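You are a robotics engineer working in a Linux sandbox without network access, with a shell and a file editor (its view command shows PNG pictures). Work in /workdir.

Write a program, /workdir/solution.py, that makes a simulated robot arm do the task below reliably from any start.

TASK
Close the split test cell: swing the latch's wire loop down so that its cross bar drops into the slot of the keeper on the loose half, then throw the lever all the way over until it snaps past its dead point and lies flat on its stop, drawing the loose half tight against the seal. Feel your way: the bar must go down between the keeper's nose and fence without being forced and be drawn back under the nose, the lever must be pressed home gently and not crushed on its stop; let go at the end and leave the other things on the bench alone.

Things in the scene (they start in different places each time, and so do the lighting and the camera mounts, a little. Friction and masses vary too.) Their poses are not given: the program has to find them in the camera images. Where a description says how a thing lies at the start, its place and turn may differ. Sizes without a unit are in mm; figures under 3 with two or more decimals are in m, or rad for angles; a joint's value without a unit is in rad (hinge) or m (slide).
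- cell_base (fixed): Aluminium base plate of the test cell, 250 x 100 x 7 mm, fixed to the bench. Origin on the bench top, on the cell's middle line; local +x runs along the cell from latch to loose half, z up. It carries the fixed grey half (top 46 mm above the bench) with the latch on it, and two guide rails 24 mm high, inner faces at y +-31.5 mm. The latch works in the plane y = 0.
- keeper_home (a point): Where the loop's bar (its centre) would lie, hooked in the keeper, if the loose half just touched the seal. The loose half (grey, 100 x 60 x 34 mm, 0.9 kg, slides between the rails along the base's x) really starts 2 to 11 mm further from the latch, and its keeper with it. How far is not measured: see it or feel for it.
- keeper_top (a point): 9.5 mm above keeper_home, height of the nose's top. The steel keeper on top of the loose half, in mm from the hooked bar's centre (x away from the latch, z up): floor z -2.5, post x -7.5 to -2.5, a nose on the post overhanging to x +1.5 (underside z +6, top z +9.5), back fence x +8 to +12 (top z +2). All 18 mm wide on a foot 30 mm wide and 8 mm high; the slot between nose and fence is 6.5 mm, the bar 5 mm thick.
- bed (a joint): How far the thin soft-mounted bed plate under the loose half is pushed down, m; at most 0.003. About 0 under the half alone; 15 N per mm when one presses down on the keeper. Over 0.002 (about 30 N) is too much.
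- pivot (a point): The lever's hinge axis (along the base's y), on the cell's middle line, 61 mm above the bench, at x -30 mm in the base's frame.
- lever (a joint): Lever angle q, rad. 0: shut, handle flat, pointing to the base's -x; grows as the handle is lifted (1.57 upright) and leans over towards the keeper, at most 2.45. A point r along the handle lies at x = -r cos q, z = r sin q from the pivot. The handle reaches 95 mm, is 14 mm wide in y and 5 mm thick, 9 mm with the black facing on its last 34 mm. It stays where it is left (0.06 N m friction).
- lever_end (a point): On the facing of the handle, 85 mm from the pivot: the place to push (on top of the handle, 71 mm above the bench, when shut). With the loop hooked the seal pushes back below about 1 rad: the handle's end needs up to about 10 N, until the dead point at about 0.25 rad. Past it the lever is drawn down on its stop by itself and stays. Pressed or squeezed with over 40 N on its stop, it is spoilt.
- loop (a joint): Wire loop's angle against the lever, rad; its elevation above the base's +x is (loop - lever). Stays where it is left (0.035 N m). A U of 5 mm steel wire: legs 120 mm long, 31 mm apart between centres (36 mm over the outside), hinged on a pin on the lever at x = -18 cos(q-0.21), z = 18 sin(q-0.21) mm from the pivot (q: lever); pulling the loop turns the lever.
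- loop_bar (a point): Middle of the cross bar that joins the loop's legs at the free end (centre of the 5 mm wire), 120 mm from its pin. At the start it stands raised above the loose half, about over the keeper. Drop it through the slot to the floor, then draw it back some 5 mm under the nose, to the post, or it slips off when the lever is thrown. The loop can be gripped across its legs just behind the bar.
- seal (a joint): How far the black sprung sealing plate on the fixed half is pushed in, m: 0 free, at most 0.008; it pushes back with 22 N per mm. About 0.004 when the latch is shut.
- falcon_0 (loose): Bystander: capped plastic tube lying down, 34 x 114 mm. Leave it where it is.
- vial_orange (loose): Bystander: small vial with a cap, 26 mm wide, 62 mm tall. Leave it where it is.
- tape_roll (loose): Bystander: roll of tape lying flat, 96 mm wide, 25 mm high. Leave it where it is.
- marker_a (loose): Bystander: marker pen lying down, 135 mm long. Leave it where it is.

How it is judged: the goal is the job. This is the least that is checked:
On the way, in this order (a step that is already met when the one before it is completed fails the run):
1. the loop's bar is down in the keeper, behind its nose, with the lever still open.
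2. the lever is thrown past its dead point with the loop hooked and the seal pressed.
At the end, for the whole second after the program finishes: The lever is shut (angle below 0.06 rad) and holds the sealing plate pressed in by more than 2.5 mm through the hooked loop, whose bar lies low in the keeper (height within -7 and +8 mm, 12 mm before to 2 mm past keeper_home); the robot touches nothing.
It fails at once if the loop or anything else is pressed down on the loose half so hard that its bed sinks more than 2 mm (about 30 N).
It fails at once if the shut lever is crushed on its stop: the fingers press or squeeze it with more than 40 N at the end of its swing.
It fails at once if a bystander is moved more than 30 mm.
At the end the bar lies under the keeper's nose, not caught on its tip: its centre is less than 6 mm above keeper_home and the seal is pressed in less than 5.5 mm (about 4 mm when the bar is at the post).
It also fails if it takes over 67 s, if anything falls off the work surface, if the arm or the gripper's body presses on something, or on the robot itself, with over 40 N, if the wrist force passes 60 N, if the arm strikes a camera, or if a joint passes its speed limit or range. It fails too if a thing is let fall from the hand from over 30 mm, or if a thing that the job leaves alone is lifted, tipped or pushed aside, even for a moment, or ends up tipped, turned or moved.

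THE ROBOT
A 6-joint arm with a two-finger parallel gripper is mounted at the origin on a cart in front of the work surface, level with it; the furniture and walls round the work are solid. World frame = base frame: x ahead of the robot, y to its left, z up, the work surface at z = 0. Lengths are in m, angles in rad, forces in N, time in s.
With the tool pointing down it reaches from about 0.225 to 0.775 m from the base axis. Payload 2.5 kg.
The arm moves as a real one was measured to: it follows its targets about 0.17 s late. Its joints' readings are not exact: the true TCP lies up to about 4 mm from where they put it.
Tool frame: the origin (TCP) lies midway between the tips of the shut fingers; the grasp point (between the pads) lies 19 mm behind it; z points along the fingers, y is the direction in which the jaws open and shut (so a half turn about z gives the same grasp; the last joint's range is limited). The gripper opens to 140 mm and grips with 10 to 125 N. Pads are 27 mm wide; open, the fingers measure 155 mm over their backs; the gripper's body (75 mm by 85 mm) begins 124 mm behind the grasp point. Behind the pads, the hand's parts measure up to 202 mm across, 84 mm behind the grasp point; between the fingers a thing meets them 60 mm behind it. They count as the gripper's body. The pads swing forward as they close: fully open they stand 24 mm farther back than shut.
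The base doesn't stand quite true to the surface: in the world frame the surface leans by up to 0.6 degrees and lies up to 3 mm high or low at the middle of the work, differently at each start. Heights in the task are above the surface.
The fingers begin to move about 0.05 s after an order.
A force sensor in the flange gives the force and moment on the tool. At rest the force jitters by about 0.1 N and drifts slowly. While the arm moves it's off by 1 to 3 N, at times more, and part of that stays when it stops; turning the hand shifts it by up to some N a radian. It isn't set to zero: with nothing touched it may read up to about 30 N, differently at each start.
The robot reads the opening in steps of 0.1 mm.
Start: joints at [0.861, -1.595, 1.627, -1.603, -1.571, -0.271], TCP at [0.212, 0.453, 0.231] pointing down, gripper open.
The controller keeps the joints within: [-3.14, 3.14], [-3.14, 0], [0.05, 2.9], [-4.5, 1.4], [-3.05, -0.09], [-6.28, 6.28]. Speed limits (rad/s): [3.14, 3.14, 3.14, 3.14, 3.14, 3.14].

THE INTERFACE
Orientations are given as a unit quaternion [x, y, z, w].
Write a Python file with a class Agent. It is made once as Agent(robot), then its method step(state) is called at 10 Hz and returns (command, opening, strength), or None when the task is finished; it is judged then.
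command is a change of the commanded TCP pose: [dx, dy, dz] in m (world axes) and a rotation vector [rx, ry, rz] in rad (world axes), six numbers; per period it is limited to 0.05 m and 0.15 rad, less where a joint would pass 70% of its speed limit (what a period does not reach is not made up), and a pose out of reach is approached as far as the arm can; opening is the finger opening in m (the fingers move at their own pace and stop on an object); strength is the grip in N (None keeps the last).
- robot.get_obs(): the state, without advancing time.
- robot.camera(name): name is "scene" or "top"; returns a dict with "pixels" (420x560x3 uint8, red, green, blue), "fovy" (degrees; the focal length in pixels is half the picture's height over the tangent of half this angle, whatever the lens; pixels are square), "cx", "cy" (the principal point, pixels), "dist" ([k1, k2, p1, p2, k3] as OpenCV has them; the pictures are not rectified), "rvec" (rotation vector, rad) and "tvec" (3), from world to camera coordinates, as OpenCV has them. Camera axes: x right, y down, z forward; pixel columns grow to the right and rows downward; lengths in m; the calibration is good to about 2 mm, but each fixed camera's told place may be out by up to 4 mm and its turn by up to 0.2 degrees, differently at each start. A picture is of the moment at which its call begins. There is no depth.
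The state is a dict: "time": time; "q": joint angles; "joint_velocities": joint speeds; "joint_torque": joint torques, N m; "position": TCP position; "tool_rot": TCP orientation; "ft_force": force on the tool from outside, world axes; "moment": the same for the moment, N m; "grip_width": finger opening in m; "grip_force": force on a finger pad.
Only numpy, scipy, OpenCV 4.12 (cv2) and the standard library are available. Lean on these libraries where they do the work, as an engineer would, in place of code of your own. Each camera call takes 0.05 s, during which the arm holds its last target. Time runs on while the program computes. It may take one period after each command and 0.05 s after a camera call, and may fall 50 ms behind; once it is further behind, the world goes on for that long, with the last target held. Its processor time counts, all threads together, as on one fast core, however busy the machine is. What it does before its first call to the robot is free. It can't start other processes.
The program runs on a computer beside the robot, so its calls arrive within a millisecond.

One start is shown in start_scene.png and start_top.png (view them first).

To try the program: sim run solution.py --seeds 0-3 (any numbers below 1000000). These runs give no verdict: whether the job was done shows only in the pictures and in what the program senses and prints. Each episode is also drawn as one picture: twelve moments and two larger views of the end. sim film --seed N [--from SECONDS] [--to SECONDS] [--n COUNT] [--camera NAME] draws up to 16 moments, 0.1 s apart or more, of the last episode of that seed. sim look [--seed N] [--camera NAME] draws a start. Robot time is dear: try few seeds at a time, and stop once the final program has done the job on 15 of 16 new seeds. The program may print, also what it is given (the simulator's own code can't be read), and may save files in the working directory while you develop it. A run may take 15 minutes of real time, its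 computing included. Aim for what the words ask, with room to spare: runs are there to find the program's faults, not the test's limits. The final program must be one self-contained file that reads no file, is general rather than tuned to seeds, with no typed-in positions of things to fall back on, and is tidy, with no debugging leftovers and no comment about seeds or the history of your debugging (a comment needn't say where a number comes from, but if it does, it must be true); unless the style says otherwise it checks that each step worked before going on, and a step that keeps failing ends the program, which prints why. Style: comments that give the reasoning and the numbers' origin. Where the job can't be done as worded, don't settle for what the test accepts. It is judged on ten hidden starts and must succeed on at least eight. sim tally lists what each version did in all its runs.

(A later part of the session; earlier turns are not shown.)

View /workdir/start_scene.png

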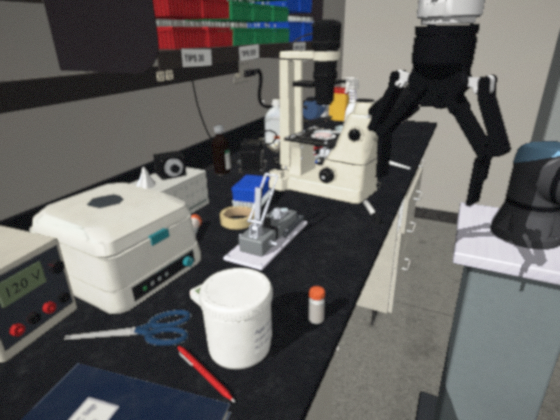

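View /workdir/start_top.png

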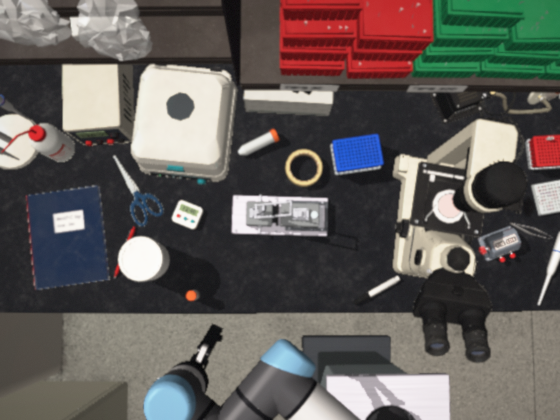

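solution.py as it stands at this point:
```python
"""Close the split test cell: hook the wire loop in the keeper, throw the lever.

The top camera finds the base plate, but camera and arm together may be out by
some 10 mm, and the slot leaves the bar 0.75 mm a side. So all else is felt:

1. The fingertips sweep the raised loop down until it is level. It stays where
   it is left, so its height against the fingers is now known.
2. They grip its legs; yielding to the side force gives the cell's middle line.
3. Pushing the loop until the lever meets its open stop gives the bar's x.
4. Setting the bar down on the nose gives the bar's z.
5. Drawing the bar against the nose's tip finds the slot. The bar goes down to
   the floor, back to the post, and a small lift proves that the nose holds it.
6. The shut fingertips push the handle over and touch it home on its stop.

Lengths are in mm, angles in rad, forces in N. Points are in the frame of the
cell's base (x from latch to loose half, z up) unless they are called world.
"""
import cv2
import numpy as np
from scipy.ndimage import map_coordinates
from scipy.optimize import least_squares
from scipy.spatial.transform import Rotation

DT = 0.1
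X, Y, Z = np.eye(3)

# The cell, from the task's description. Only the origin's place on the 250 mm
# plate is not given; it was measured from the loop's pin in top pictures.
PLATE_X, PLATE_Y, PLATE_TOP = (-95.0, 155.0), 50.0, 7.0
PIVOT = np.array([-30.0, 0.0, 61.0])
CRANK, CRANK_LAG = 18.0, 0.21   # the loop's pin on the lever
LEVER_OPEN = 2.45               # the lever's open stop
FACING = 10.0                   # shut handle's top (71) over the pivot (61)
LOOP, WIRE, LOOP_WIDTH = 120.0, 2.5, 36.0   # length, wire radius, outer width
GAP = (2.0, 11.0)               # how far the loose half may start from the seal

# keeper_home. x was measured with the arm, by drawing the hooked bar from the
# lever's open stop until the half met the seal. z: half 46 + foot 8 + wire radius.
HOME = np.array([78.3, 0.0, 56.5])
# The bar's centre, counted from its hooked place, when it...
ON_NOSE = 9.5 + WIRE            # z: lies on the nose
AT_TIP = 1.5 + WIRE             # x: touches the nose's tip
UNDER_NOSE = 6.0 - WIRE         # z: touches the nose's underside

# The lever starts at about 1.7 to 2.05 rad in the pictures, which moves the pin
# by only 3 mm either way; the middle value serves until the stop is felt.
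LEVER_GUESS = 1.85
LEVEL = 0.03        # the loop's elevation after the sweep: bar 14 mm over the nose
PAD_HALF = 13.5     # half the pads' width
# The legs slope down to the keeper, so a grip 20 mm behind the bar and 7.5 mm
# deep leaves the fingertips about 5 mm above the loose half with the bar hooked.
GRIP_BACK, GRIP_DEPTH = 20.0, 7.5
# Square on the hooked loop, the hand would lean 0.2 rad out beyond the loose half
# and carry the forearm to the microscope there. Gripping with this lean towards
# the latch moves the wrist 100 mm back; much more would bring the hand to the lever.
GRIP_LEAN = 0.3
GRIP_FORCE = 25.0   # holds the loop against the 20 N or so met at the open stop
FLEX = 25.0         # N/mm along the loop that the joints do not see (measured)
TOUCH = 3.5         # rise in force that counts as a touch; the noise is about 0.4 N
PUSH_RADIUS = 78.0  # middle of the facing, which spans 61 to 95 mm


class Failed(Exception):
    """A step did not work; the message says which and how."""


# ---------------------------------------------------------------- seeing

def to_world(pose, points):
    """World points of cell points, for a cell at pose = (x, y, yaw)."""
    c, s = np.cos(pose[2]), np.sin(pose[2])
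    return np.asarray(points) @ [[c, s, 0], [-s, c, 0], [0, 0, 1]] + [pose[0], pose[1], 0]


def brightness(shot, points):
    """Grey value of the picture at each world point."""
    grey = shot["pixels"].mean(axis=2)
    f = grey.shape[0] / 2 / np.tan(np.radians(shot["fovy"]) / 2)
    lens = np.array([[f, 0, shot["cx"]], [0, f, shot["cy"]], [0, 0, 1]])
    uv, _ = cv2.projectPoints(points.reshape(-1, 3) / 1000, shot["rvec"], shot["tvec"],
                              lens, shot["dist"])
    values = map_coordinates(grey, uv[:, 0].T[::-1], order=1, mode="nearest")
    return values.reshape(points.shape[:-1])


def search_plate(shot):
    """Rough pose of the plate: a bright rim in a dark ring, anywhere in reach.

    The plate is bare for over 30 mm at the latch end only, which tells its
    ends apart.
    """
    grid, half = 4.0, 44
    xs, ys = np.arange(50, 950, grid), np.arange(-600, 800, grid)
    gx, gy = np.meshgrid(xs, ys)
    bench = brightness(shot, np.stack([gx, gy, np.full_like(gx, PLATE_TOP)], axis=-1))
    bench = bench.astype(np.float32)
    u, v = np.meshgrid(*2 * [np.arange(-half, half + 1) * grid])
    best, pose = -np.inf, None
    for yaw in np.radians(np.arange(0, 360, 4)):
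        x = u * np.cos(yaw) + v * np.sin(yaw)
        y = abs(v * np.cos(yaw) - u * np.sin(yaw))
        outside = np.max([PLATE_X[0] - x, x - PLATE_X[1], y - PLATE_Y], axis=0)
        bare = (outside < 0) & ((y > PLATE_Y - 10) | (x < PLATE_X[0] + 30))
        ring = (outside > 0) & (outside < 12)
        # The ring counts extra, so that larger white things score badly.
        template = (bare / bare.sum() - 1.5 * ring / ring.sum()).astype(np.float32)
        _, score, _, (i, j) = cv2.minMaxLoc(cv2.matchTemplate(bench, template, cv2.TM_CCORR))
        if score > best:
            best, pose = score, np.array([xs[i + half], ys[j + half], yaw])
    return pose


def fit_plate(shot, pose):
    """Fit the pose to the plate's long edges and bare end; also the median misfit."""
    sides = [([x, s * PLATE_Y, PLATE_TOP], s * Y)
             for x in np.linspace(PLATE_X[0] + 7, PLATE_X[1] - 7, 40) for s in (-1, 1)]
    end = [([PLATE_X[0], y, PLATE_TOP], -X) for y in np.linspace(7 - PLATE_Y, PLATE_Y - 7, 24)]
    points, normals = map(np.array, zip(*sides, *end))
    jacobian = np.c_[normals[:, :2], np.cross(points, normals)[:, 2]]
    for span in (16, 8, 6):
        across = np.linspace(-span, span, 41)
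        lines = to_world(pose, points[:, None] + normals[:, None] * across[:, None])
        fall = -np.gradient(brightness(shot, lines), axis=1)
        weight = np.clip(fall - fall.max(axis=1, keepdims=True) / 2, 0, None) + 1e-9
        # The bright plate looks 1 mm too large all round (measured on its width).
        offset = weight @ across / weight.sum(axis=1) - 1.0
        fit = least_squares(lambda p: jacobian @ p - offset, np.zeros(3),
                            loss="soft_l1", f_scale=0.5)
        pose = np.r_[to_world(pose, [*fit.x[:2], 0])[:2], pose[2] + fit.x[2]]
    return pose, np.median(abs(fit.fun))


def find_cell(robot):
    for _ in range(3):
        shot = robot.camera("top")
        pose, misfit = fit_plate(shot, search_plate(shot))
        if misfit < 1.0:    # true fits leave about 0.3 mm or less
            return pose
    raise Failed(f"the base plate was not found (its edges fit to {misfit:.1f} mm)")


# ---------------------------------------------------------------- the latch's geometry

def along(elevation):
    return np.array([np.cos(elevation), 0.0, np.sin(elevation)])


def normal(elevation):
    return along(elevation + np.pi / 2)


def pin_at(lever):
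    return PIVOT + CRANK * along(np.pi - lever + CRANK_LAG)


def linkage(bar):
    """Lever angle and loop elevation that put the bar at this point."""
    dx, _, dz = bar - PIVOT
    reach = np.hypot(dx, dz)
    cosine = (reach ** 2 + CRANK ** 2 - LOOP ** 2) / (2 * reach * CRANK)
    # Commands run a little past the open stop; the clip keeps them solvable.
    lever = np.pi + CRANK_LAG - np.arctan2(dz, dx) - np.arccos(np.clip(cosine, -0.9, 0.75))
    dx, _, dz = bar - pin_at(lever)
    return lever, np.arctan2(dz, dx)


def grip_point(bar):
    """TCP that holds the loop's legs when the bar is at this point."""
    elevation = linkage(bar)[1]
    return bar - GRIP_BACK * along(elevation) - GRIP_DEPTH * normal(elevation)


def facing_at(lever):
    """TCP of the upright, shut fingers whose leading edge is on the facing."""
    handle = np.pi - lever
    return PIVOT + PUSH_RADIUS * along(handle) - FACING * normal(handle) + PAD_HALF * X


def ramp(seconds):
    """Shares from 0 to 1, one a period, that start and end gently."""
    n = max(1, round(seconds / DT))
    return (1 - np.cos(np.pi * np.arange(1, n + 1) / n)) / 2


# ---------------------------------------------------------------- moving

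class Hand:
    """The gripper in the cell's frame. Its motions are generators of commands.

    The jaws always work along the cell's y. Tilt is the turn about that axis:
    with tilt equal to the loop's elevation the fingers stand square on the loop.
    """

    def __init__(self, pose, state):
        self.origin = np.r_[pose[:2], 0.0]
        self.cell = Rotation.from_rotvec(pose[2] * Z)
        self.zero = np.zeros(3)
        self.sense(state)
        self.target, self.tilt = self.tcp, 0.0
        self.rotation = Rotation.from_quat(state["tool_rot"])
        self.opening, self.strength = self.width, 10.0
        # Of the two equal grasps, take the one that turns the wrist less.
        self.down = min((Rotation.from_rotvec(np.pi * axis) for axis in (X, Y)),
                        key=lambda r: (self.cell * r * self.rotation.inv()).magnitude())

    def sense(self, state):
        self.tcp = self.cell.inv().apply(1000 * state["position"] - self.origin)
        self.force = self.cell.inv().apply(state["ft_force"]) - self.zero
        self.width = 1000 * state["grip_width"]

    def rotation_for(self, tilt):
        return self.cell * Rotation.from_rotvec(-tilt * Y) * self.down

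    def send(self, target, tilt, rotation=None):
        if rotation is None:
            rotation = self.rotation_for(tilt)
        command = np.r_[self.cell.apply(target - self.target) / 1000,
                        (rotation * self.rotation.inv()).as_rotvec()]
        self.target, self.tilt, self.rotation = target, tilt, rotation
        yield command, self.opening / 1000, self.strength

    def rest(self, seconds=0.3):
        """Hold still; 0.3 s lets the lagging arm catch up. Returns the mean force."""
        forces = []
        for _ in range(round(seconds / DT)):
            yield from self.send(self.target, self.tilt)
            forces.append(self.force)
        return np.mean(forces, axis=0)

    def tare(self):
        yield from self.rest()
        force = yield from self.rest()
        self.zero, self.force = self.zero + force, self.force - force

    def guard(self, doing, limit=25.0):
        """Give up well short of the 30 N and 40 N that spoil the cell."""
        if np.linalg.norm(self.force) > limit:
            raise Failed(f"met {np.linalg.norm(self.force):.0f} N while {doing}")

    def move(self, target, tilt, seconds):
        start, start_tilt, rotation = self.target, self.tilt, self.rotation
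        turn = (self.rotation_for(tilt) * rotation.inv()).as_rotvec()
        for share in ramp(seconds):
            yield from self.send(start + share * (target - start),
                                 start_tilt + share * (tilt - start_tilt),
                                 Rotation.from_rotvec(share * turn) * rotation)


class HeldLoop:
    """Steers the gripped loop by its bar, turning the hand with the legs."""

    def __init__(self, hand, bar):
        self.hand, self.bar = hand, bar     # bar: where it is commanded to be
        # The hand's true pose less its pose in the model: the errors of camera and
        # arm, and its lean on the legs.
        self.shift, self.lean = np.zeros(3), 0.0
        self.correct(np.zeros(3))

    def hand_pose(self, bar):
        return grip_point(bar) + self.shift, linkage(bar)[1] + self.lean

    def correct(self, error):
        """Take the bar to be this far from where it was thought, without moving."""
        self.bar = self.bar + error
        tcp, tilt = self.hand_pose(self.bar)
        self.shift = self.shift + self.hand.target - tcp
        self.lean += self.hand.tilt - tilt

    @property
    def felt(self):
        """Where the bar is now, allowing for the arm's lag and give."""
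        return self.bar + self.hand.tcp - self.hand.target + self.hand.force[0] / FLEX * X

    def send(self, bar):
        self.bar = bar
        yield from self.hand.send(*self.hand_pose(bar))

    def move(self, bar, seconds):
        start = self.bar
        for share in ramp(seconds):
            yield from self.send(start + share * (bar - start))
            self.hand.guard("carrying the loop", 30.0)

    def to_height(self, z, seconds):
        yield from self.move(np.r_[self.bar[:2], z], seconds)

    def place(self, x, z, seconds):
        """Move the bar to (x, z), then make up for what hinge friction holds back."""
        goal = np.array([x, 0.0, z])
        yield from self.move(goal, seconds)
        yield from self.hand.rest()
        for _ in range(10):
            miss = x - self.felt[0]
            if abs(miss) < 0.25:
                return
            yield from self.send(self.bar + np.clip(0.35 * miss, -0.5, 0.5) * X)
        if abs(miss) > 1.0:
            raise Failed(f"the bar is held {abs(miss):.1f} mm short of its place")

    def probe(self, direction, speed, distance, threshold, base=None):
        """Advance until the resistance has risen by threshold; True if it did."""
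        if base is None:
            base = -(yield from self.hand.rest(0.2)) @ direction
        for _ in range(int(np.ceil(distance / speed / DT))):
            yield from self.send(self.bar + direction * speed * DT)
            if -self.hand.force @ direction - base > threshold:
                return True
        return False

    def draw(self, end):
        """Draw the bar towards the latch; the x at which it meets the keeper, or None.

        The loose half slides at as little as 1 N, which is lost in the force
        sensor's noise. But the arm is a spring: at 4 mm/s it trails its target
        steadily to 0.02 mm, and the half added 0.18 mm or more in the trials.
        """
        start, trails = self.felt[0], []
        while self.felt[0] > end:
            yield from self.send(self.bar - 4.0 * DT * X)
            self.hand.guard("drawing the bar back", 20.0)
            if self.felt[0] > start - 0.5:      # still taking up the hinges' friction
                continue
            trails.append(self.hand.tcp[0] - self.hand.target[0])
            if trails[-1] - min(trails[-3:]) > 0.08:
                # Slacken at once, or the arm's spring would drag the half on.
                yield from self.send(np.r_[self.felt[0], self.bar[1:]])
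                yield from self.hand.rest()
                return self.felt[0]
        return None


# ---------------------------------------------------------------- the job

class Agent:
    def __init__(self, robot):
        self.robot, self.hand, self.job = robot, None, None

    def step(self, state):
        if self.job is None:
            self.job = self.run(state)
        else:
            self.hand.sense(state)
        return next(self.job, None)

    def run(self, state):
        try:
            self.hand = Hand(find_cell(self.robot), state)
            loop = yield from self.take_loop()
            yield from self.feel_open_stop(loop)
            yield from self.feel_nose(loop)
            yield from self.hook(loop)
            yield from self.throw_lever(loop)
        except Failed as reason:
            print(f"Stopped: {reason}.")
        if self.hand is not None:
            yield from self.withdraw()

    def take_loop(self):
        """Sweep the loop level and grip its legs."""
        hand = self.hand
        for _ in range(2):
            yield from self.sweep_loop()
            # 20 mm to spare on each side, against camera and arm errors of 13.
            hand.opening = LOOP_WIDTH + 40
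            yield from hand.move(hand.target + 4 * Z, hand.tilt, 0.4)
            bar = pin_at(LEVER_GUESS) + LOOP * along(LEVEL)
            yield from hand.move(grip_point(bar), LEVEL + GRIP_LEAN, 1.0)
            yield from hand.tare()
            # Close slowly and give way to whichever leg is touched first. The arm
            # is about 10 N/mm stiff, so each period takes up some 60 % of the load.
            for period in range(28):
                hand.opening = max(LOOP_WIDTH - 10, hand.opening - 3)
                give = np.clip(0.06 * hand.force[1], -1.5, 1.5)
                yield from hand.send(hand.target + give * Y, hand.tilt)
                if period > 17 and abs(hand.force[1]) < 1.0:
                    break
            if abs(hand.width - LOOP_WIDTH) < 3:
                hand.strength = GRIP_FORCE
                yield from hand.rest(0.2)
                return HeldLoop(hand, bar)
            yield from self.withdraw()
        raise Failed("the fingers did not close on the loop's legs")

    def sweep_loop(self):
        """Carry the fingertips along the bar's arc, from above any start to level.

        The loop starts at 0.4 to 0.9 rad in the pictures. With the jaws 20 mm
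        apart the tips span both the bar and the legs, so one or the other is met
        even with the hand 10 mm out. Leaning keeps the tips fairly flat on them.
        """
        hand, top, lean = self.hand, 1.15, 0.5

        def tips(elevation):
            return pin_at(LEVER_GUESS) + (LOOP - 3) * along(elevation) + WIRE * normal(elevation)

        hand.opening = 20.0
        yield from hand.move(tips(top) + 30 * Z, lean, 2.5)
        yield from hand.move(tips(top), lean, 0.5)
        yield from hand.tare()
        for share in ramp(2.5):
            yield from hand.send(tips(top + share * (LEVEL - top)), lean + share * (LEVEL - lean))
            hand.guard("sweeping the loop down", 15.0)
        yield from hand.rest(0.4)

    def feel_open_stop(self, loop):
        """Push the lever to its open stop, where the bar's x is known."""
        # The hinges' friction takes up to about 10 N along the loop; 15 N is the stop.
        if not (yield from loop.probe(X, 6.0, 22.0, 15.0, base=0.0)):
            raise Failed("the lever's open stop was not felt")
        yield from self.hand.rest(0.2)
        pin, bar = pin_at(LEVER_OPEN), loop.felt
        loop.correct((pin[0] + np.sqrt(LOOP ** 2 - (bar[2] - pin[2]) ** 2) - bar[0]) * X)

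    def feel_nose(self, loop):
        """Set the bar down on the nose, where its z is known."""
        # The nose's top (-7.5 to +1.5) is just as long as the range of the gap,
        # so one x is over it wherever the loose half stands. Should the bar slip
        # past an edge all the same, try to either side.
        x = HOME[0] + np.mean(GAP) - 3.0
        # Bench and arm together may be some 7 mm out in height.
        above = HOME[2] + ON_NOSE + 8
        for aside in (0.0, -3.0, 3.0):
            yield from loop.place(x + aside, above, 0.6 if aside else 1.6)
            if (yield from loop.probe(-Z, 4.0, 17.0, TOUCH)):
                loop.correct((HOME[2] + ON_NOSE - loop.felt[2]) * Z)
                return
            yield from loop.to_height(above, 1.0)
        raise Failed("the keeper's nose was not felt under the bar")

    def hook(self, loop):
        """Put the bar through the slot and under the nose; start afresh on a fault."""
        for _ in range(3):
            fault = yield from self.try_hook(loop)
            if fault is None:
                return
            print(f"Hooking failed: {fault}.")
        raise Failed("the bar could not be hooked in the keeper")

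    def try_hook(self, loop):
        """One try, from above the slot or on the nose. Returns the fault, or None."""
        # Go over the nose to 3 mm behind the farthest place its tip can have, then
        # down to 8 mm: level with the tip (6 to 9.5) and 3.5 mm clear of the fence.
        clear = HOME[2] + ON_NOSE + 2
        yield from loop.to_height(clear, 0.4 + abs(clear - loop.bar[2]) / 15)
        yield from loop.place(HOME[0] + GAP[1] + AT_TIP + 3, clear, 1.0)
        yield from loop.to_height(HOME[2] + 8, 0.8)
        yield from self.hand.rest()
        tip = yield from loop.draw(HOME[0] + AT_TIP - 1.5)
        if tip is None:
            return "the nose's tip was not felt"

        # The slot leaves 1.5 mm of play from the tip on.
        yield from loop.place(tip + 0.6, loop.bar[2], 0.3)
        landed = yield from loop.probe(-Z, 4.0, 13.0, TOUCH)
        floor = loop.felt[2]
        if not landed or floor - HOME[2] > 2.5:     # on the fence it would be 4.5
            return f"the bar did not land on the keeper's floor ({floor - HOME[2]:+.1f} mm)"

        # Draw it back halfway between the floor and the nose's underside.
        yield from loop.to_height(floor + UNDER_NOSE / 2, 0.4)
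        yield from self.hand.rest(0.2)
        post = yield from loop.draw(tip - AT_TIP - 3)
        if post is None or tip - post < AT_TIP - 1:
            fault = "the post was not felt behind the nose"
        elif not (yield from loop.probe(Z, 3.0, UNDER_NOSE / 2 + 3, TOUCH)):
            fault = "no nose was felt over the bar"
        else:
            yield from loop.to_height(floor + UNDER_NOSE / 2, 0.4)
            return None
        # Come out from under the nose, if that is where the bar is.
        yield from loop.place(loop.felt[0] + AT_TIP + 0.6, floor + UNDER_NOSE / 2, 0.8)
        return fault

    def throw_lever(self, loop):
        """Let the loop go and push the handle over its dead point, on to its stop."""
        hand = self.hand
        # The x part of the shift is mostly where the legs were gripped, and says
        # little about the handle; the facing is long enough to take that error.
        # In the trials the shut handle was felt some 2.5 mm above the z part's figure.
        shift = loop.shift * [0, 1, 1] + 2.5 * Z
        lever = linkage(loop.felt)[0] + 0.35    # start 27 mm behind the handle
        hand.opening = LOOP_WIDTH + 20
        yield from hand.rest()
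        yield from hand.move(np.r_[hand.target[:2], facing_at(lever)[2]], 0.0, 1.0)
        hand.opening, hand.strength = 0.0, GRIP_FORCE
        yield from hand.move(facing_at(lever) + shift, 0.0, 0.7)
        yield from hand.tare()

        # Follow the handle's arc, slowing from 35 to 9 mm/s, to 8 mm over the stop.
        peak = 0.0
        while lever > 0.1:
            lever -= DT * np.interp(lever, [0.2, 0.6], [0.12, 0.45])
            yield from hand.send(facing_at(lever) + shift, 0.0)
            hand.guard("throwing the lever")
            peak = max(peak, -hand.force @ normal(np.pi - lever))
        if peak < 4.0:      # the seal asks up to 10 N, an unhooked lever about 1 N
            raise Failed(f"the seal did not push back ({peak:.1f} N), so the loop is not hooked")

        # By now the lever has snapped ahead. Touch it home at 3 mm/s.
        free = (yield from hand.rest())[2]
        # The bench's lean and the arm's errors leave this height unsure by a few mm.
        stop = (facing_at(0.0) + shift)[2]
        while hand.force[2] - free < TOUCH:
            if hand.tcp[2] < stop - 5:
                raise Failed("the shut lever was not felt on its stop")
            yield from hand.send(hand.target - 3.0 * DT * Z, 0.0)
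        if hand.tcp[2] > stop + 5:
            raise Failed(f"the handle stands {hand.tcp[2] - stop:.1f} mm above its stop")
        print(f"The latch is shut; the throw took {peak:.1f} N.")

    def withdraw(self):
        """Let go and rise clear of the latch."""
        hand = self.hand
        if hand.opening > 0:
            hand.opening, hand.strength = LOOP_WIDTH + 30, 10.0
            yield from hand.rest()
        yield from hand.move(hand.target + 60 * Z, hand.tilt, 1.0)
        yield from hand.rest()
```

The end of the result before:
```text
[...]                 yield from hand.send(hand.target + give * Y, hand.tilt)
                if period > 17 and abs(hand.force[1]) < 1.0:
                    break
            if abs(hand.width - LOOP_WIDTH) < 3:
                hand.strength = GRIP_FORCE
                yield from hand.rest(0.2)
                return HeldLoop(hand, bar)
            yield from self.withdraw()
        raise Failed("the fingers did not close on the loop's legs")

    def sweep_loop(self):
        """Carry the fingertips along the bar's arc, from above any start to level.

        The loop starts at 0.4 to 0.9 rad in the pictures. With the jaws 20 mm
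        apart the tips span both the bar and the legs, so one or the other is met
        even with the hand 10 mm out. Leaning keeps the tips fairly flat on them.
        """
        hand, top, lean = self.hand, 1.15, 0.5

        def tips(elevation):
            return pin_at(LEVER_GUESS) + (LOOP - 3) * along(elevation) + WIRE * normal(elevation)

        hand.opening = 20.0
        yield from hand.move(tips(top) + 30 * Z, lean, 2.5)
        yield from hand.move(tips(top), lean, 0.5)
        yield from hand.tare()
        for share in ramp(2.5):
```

```bash
cd /workdir; python3 - <<'E'
s=open('solution.py').read()
def R(a,b):
    global s
    assert a in s,a
    s=s.replace(a,b)
R('''# lever's open stop until the half met the seal. z: half 46 + foot 8 + wire radius.''','''# lever's open stop until the half met the seal. z takes the loose half to be as
# high as the fixed one: 46 + the keeper's foot 8 + the wire's radius.''')
R('''"""Give up well short of the 30 N and 40 N that spoil the cell."""''','''"""Give up on meeting a force that this step has no reason to meet."""''')
R("and the half added 0.18 mm or more in the trials.","and the half adds 0.18 mm or more (measured).")
R("In the trials the shut handle was felt some 2.5 mm above the z part's figure.","By the z part alone, the handle is taken some 2.5 mm too low (measured).")
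R('''        # past an edge all the same, try to either side.
        x = HOME[0] + np.mean(GAP) - 3.0''','''        # past an edge all the same, try to either side. The 0.5 mm is what the bar
        # creeps back on its way down (measured).
        x = HOME[0] + np.mean(GAP) - 3.0 + 0.5''')
open('solution.py','w').write(s)
E
sed -n '400,$p' solution.py; sim run solution.py --seeds 100-107
```

```text
        yield from hand.tare()
        for share in ramp(2.5):
            yield from hand.send(tips(top + share * (LEVEL - top)), lean + share * (LEVEL - lean))
            hand.guard("sweeping the loop down", 15.0)
        yield from hand.rest(0.4)

    def feel_open_stop(self, loop):
        """Push the lever to its open stop, where the bar's x is known."""
        # The hinges' friction takes up to about 10 N along the loop; 15 N is the stop.
        if not (yield from loop.probe(X, 6.0, 22.0, 15.0, base=0.0)):
            raise Failed("the lever's open stop was not felt")
        yield from self.hand.rest(0.2)
        pin, bar = pin_at(LEVER_OPEN), loop.felt
        loop.correct((pin[0] + np.sqrt(LOOP ** 2 - (bar[2] - pin[2]) ** 2) - bar[0]) * X)

    def feel_nose(self, loop):
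        """Set the bar down on the nose, where its z is known."""
        # The nose's top (-7.5 to +1.5) is just as long as the range of the gap,
        # so one x is over it wherever the loose half stands. Should the bar slip
        # past an edge all the same, try to either side. The 0.5 mm is what the bar
        # creeps back on its way down (measured).
        x = HOME[0] + np.mean(GAP) - 3.0 + 0.5
        # Bench and arm together may be some 7 mm out in height.
        above = HOME[2] + ON_NOSE + 8
        for aside in (0.0, -3.0, 3.0):
            yield from loop.place(x + aside, above, 0.6 if aside else 1.6)
            if (yield from loop.probe(-Z, 4.0, 17.0, TOUCH)):
                loop.correct((HOME[2] + ON_NOSE - loop.felt[2]) * Z)
                return
            yield from loop.to_height(above, 1.0)
        raise Failed("the keeper's nose was not felt under the bar")

    def hook(self, loop):
        """Put the bar through the slot and under the nose; start afresh on a fault."""
        for _ in range(3):
            fault = yield from self.try_hook(loop)
            if fault is None:
                return
            print(f"Hooking failed: {fault}.")
        raise Failed("the bar could not be hooked in the keeper")

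    def try_hook(self, loop):
        """One try, from above the slot or on the nose. Returns the fault, or None."""
        # Go over the nose to 3 mm behind the farthest place its tip can have, then
        # down to 8 mm: level with the tip (6 to 9.5) and 3.5 mm clear of the fence.
        clear = HOME[2] + ON_NOSE + 2
        yield from loop.to_height(clear, 0.4 + abs(clear - loop.bar[2]) / 15)
        yield from loop.place(HOME[0] + GAP[1] + AT_TIP + 3, clear, 1.0)
        yield from loop.to_height(HOME[2] + 8, 0.8)
        yield from self.hand.rest()
        tip = yield from loop.draw(HOME[0] + AT_TIP - 1.5)
        if tip is None:
            return "the nose's tip was not felt"

        # The slot leaves 1.5 mm of play from the tip on.
        yield from loop.place(tip + 0.6, loop.bar[2], 0.3)
        landed = yield from loop.probe(-Z, 4.0, 13.0, TOUCH)
        floor = loop.felt[2]
        if not landed or floor - HOME[2] > 2.5:     # on the fence it would be 4.5
            return f"the bar did not land on the keeper's floor ({floor - HOME[2]:+.1f} mm)"

        # Draw it back halfway between the floor and the nose's underside.
        yield from loop.to_height(floor + UNDER_NOSE / 2, 0.4)
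        yield from self.hand.rest(0.2)
        post = yield from loop.draw(tip - AT_TIP - 3)
        if post is None or tip - post < AT_TIP - 1:
            fault = "the post was not felt behind the nose"
        elif not (yield from loop.probe(Z, 3.0, UNDER_NOSE / 2 + 3, TOUCH)):
            fault = "no nose was felt over the bar"
        else:
            yield from loop.to_height(floor + UNDER_NOSE / 2, 0.4)
            return None
        # Come out from under the nose, if that is where the bar is.
        yield from loop.place(loop.felt[0] + AT_TIP + 0.6, floor + UNDER_NOSE / 2, 0.8)
        return fault

    def throw_lever(self, loop):
        """Let the loop go and push the handle over its dead point, on to its stop."""
        hand = self.hand
        # The x part of the shift is mostly where the legs were gripped, and says
        # little about the handle; the facing is long enough to take that error.
        # By the z part alone, the handle is taken some 2.5 mm too low (measured).
        shift = loop.shift * [0, 1, 1] + 2.5 * Z
        lever = linkage(loop.felt)[0] + 0.35    # start 27 mm behind the handle
        hand.opening = LOOP_WIDTH + 20
        yield from hand.rest()
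        yield from hand.move(np.r_[hand.target[:2], facing_at(lever)[2]], 0.0, 1.0)
        hand.opening, hand.strength = 0.0, GRIP_FORCE
        yield from hand.move(facing_at(lever) + shift, 0.0, 0.7)
        yield from hand.tare()

        # Follow the handle's arc, slowing from 35 to 9 mm/s, to 8 mm over the stop.
        peak = 0.0
        while lever > 0.1:
            lever -= DT * np.interp(lever, [0.2, 0.6], [0.12, 0.45])
            yield from hand.send(facing_at(lever) + shift, 0.0)
            hand.guard("throwing the lever")
            peak = max(peak, -hand.force @ normal(np.pi - lever))
        if peak < 4.0:      # the seal asks up to 10 N, an unhooked lever about 1 N
            raise Failed(f"the seal did not push back ({peak:.1f} N), so the loop is not hooked")

        # By now the lever has snapped ahead. Touch it home at 3 mm/s.
        free = (yield from hand.rest())[2]
        # The bench's lean and the arm's errors leave this height unsure by a few mm.
        stop = (facing_at(0.0) + shift)[2]
        while hand.force[2] - free < TOUCH:
            if hand.tcp[2] < stop - 5:
                raise Failed("the shut lever was not felt on its stop")
            yield from hand.send(hand.target - 3.0 * DT * Z, 0.0)
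        if hand.tcp[2] > stop + 5:
            raise Failed(f"the handle stands {hand.tcp[2] - stop:.1f} mm above its stop")
        print(f"The latch is shut; the throw took {peak:.1f} N.")

    def withdraw(self):
        """Let go and rise clear of the latch."""
        hand = self.hand
        if hand.opening > 0:
            hand.opening, hand.strength = LOOP_WIDTH + 30, 10.0
            yield from hand.rest()
        yield from hand.move(hand.target + 60 * Z, hand.tilt, 1.0)
        yield from hand.rest()
seed 100: ran (46.58 s, 0.42 s of it while the program computed)
  peaks (forces smoothed over 0.04 s; joint_speed as a share of its limit): {'wrist_N': 19.65, 'joint_speed': 0.13}
  printed:
    The latch is shut; the throw took 10.1 N.
seed 101: ran (47.17 s, 0.22 s of it while the program computed)
  peaks (forces smoothed over 0.04 s; joint_speed as a share of its limit): {'wrist_N': 20.73, 'joint_speed': 0.17}
  printed:
    The latch is shut; the throw took 9.3 N.
seed 102: ran (45.94 s, 0.09 s of it while the program computed)
  peaks (forces smoothed over 0.04 s; joint_speed as a share of its limit): {'wrist_N': 20.0, 'joint_speed': 0.13}
  printed:
    The latch is shut; the throw took 6.7 N.
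seed 103: ran (46.28 s, 0.23 s of it while the program computed)
  peaks (forces smoothed over 0.04 s; joint_speed as a share of its limit): {'wrist_N': 19.19, 'joint_speed': 0.2}
  printed:
    The latch is shut; the throw took 6.0 N.
seed 104: ran (46.63 s, 0.07 s of it while the program computed)
  peaks (forces smoothed over 0.04 s; joint_speed as a share of its limit): {'wrist_N': 20.97, 'joint_speed': 0.14}
  printed:
    The latch is shut; the throw took 9.9 N.
seed 105: ran (45.25 s, 0.2 s of it while the program computed)
  peaks (forces smoothed over 0.04 s; joint_speed as a share of its limit): {'wrist_N': 20.11, 'joint_speed': 0.16}
  printed:
    The latch is shut; the throw took 6.6 N.
seed 106: ran (46.39 s, 0.14 s of it while the program computed)
  peaks (forces smoothed over 0.04 s; joint_speed as a share of its limit): {'wrist_N': 21.8, 'joint_speed': 0.14}
  printed:
    The latch is shut; the throw took 9.3 N.
seed 107: ran (47.15 s, 0.2 s of it while the program computed)
  peaks (forces smoothed over 0.04 s; joint_speed as a share of its limit): {'wrist_N': 19.21, 'joint_speed': 0.2}
  printed:
    The latch is shut; the throw took 9.2 N.
seed 100 drawn, picture: /workdir/pics/film_33_100.png
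seed 101 drawn, picture: /workdir/pics/film_33_101.png
seed 102 drawn, picture: /workdir/pics/film_33_102.png
seed 103 drawn, picture: /workdir/pics/film_33_103.png
seed 104 drawn, picture: /workdir/pics/film_33_104.png
seed 105 drawn, picture: /workdir/pics/film_33_105.png
seed 106 drawn, picture: /workdir/pics/film_33_106.png
seed 107 drawn, picture: /workdir/pics/film_33_107.png
8 run
```

```bash
cd /workdir; sim run solution.py --seeds 108-115 | grep -v drawn; python3 - <<'E'
import cv2,glob,numpy as np
T=[]
for k in range(100,116):
    im=cv2.imread(sorted(glob.glob(f'pics/film_*_{k}.png'))[-1])[675+200:675+350,600+210:600+410]
    im=cv2.resize(cv2.convertScaleAbs(im,alpha=1.5),None,fx=2.2,fy=2.2,interpolation=cv2.INTER_CUBIC);cv2.putText(im,str(k),(5,20),0,.7,(0,255,255),2);T.append(im)
cv2.imwrite('pics/ends.png',np.vstack([np.hstack(T[i:i+4]) for i in range(0,16,4)]))
E
sim tally
```

View /workdir/pics/ends.png

```text
seed 108: ran (46.42 s, 0.17 s of it while the program computed)
  peaks (forces smoothed over 0.04 s; joint_speed as a share of its limit): {'wrist_N': 21.23, 'joint_speed': 0.14}
  printed:
    The latch is shut; the throw took 9.4 N.
seed 109: ran (45.89 s, 0.14 s of it while the program computed)
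  peaks (forces smoothed over 0.04 s; joint_speed as a share of its limit): {'wrist_N': 19.68, 'joint_speed': 0.16}
  printed:
    The latch is shut; the throw took 10.9 N.
seed 110: ran (47.52 s, 0.27 s of it while the program computed)
  peaks (forces smoothed over 0.04 s; joint_speed as a share of its limit): {'wrist_N': 20.77, 'joint_speed': 0.15}
  printed:
    The latch is shut; the throw took 9.1 N.
seed 111: ran (45.95 s, 0.3 s of it while the program computed)
  peaks (forces smoothed over 0.04 s; joint_speed as a share of its limit): {'wrist_N': 18.71, 'joint_speed': 0.19}
  printed:
    The latch is shut; the throw took 10.1 N.
seed 112: ran (47.35 s)
  peaks (forces smoothed over 0.04 s; joint_speed as a share of its limit): {'wrist_N': 21.98, 'joint_speed': 0.13}
  printed:
    The latch is shut; the throw took 6.8 N.
seed 113: ran (46.26 s, 0.11 s of it while the program computed)
  peaks (forces smoothed over 0.04 s; joint_speed as a share of its limit): {'wrist_N': 20.81, 'joint_speed': 0.17}
  printed:
    The latch is shut; the throw took 8.6 N.
seed 114: ran (46.88 s, 0.33 s of it while the program computed)
  peaks (forces smoothed over 0.04 s; joint_speed as a share of its limit): {'wrist_N': 18.67, 'joint_speed': 0.18}
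  printed:
    The latch is shut; the throw took 9.7 N.
seed 115: ran (48.3 s, 0.65 s of it while the program computed)
  peaks (forces smoothed over 0.04 s; joint_speed as a share of its limit): {'wrist_N': 17.81, 'joint_speed': 0.19}
  printed:
    The latch is shut; the throw took 9.4 N.
8 run
version 1, grab.py: 12 runs, on seeds 0-11; peak wrist force 0 N, highest fall 0 mm, largest shift of a thing to be left alone 0 mm
version 2, e1.py: 1 runs, on seeds 0; peak wrist force 23 N, highest fall 0 mm, largest shift of a thing to be left alone 0 mm
version 3, dev.py: 1 runs, on seeds 0; peak wrist force 27 N, highest fall 0 mm, largest shift of a thing to be left alone 10 mm
version 4, dev.py: 2 runs, on seeds 1-2; peak wrist force 20 N, highest fall 0 mm, largest shift of a thing to be left alone 12 mm
version 5, dev.py: 5 runs, on seeds 3-7; peak wrist force 21 N, highest fall 0 mm, largest shift of a thing to be left alone 16 mm
version 6, dev.py: 1 runs, on seeds 4; peak wrist force 22 N, highest fall 0 mm, largest shift of a thing to be left alone 12 mm
version 7, dev.py: 1 runs, on seeds 11; peak wrist force 21 N, highest fall 0 mm, largest shift of a thing to be left alone 8 mm
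version 8, dev.py: 1 runs, on seeds 9; peak wrist force 22 N, highest fall 0 mm, largest shift of a thing to be left alone 13 mm
version 9, dev.py: 1 runs, on seeds 8; peak wrist force 21 N, highest fall 0 mm, largest shift of a thing to be left alone 15 mm
version 10, solution.py as it stands: 16 runs, on seeds 100-115; peak wrist force 22 N, highest fall 0 mm, largest shift of a thing to be left alone 16 mm
```

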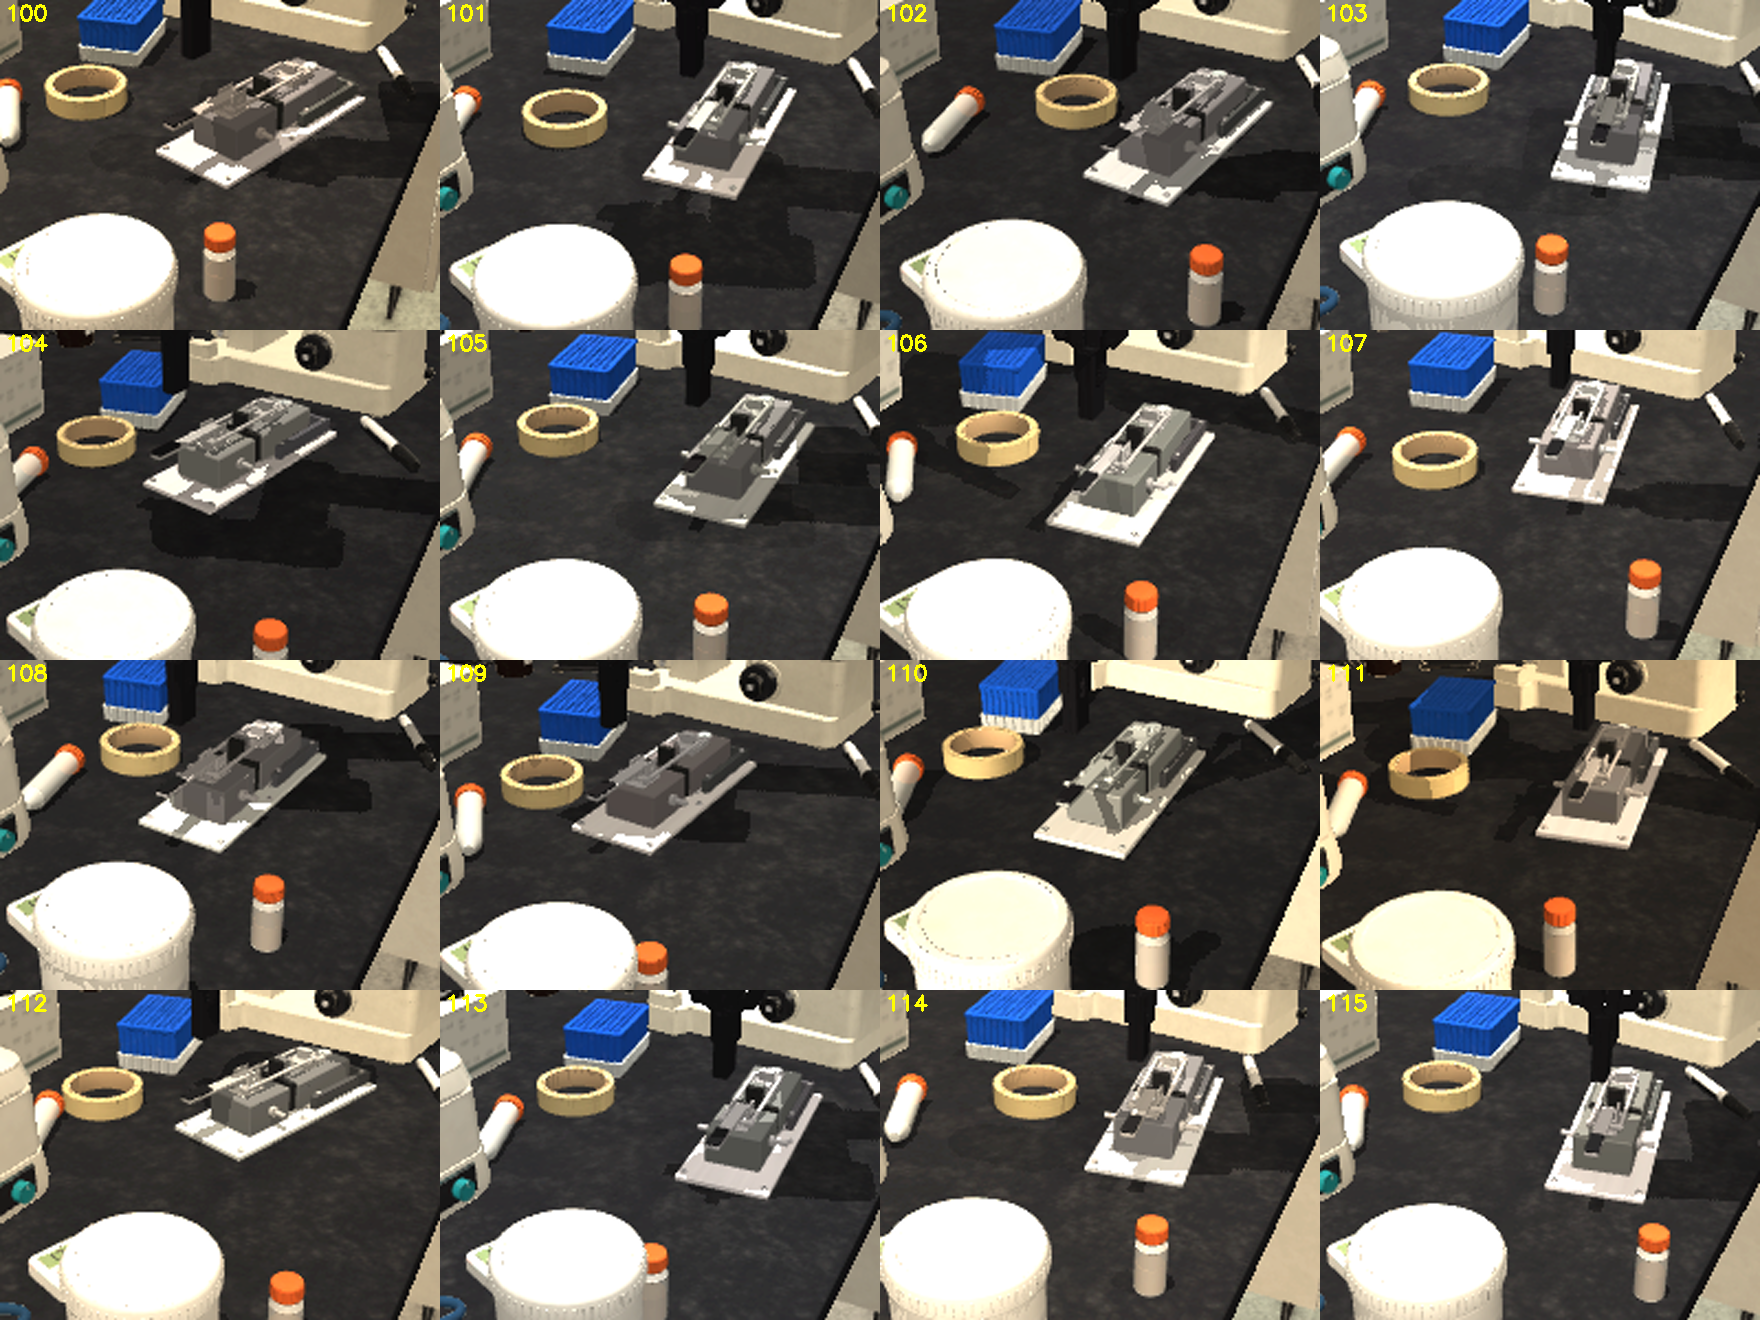

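```bash
cd /workdir; python3 - <<'E'
import pickle,cv2,numpy as np
T=[]
for seed,k,tally in((4,45021,12),(11,47736,8),(9,48692,13),(8,46265,15),(6,50924,16),(3,56131,None)):
    L,P,_=pickle.load(open(f'data/run{k}.pkl','rb'));g=pickle.load(open(f'data/g{seed}.pkl','rb'))
    A=np.array([r[1:] for r in L]);h=[i for i,r in enumerate(L) if r[0].startswith('hook')];v=np.diff(A[:,1])
    c=[A[i,13] for i in h[2:-1] if v[i-1]>1 and -.43<v[i-2]<-.36]
    print(seed,'felt gap %.1f'%(c[0]-4),'tally',tally)
    row=[]
    for n,p,box in(('top',P[1],np.s_[110:330,150:450]),('scene',P[0],np.s_[150:370,130:430])):
        a=g[n][0]['pixels'][box].mean(2);b=p['pixels'][box].mean(2)
        row.append(np.dstack([a,a,b]).astype(np.uint8))
    T.append(np.hstack(row))
cv2.imwrite('pics/diff.png',cv2.resize(np.vstack([np.hstack(T[i:i+2]) for i in(0,2,4)]),None,fx=1.5,fy=1.5))
E
```

View /workdir/pics/diff.png

```text
4 felt gap 7.5 tally 12
11 felt gap 3.9 tally 8
9 felt gap 8.2 tally 13
8 felt gap 9.7 tally 15
6 felt gap 10.6 tally 16
3 felt gap 2.9 tally None
```

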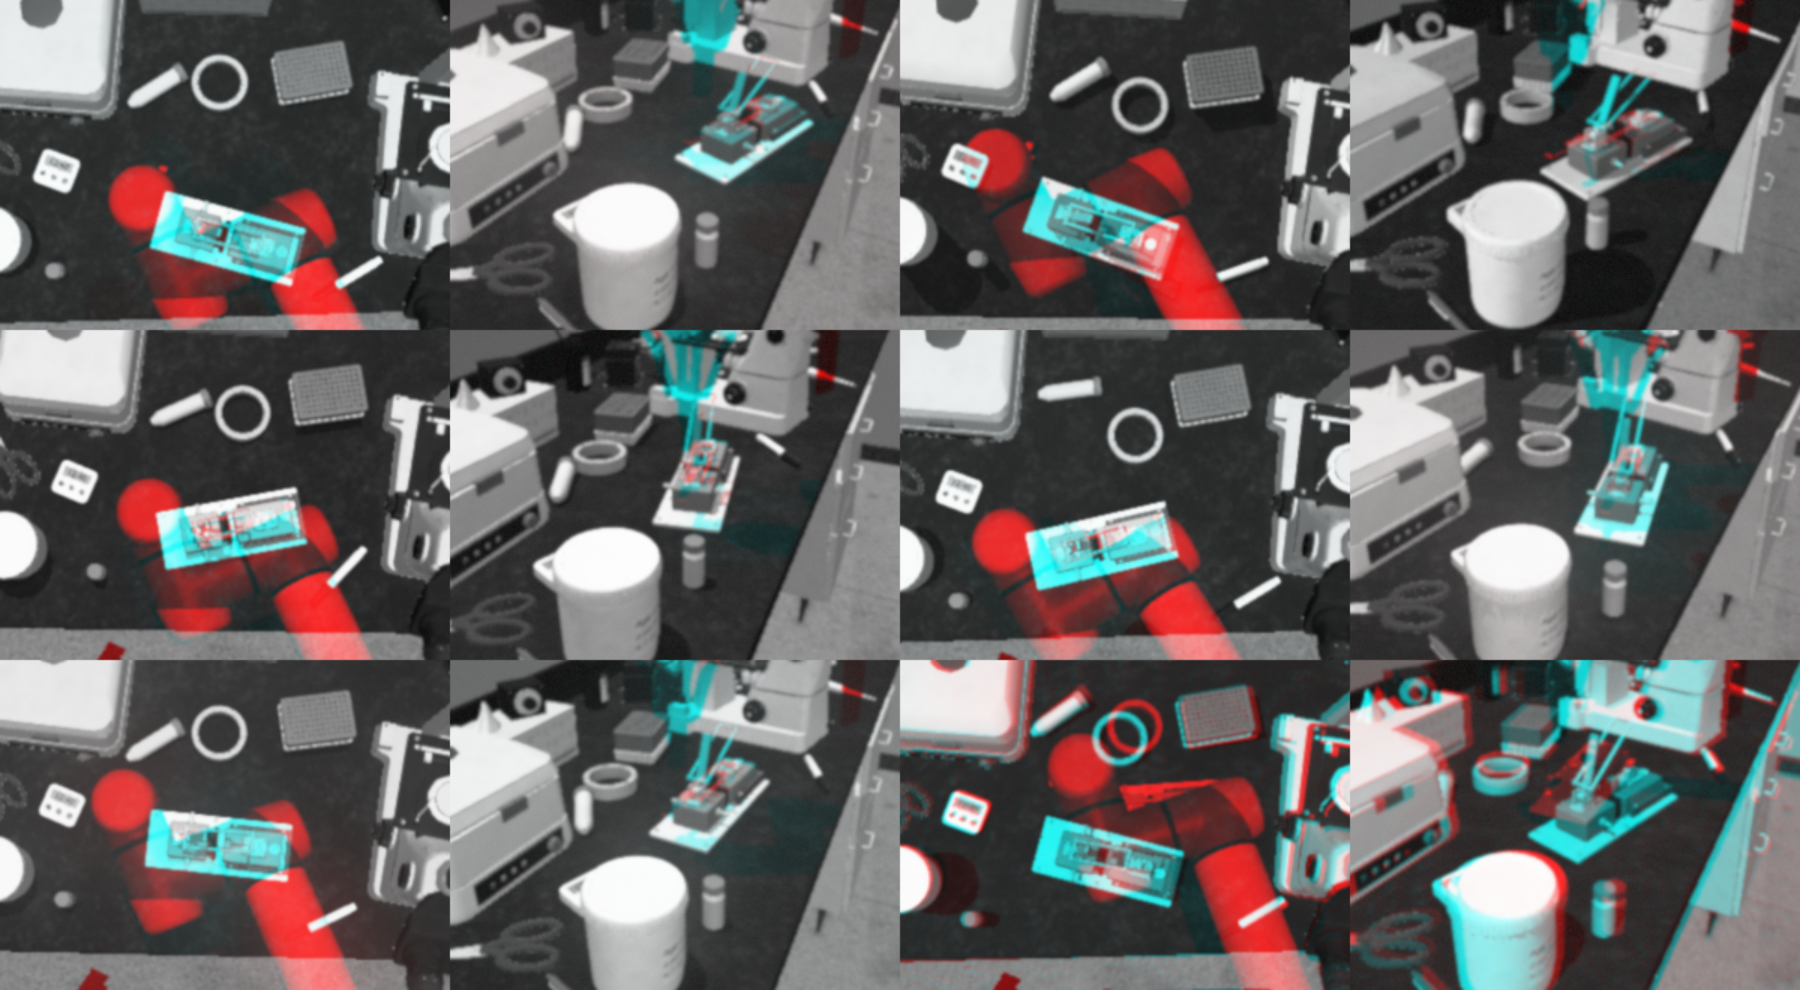

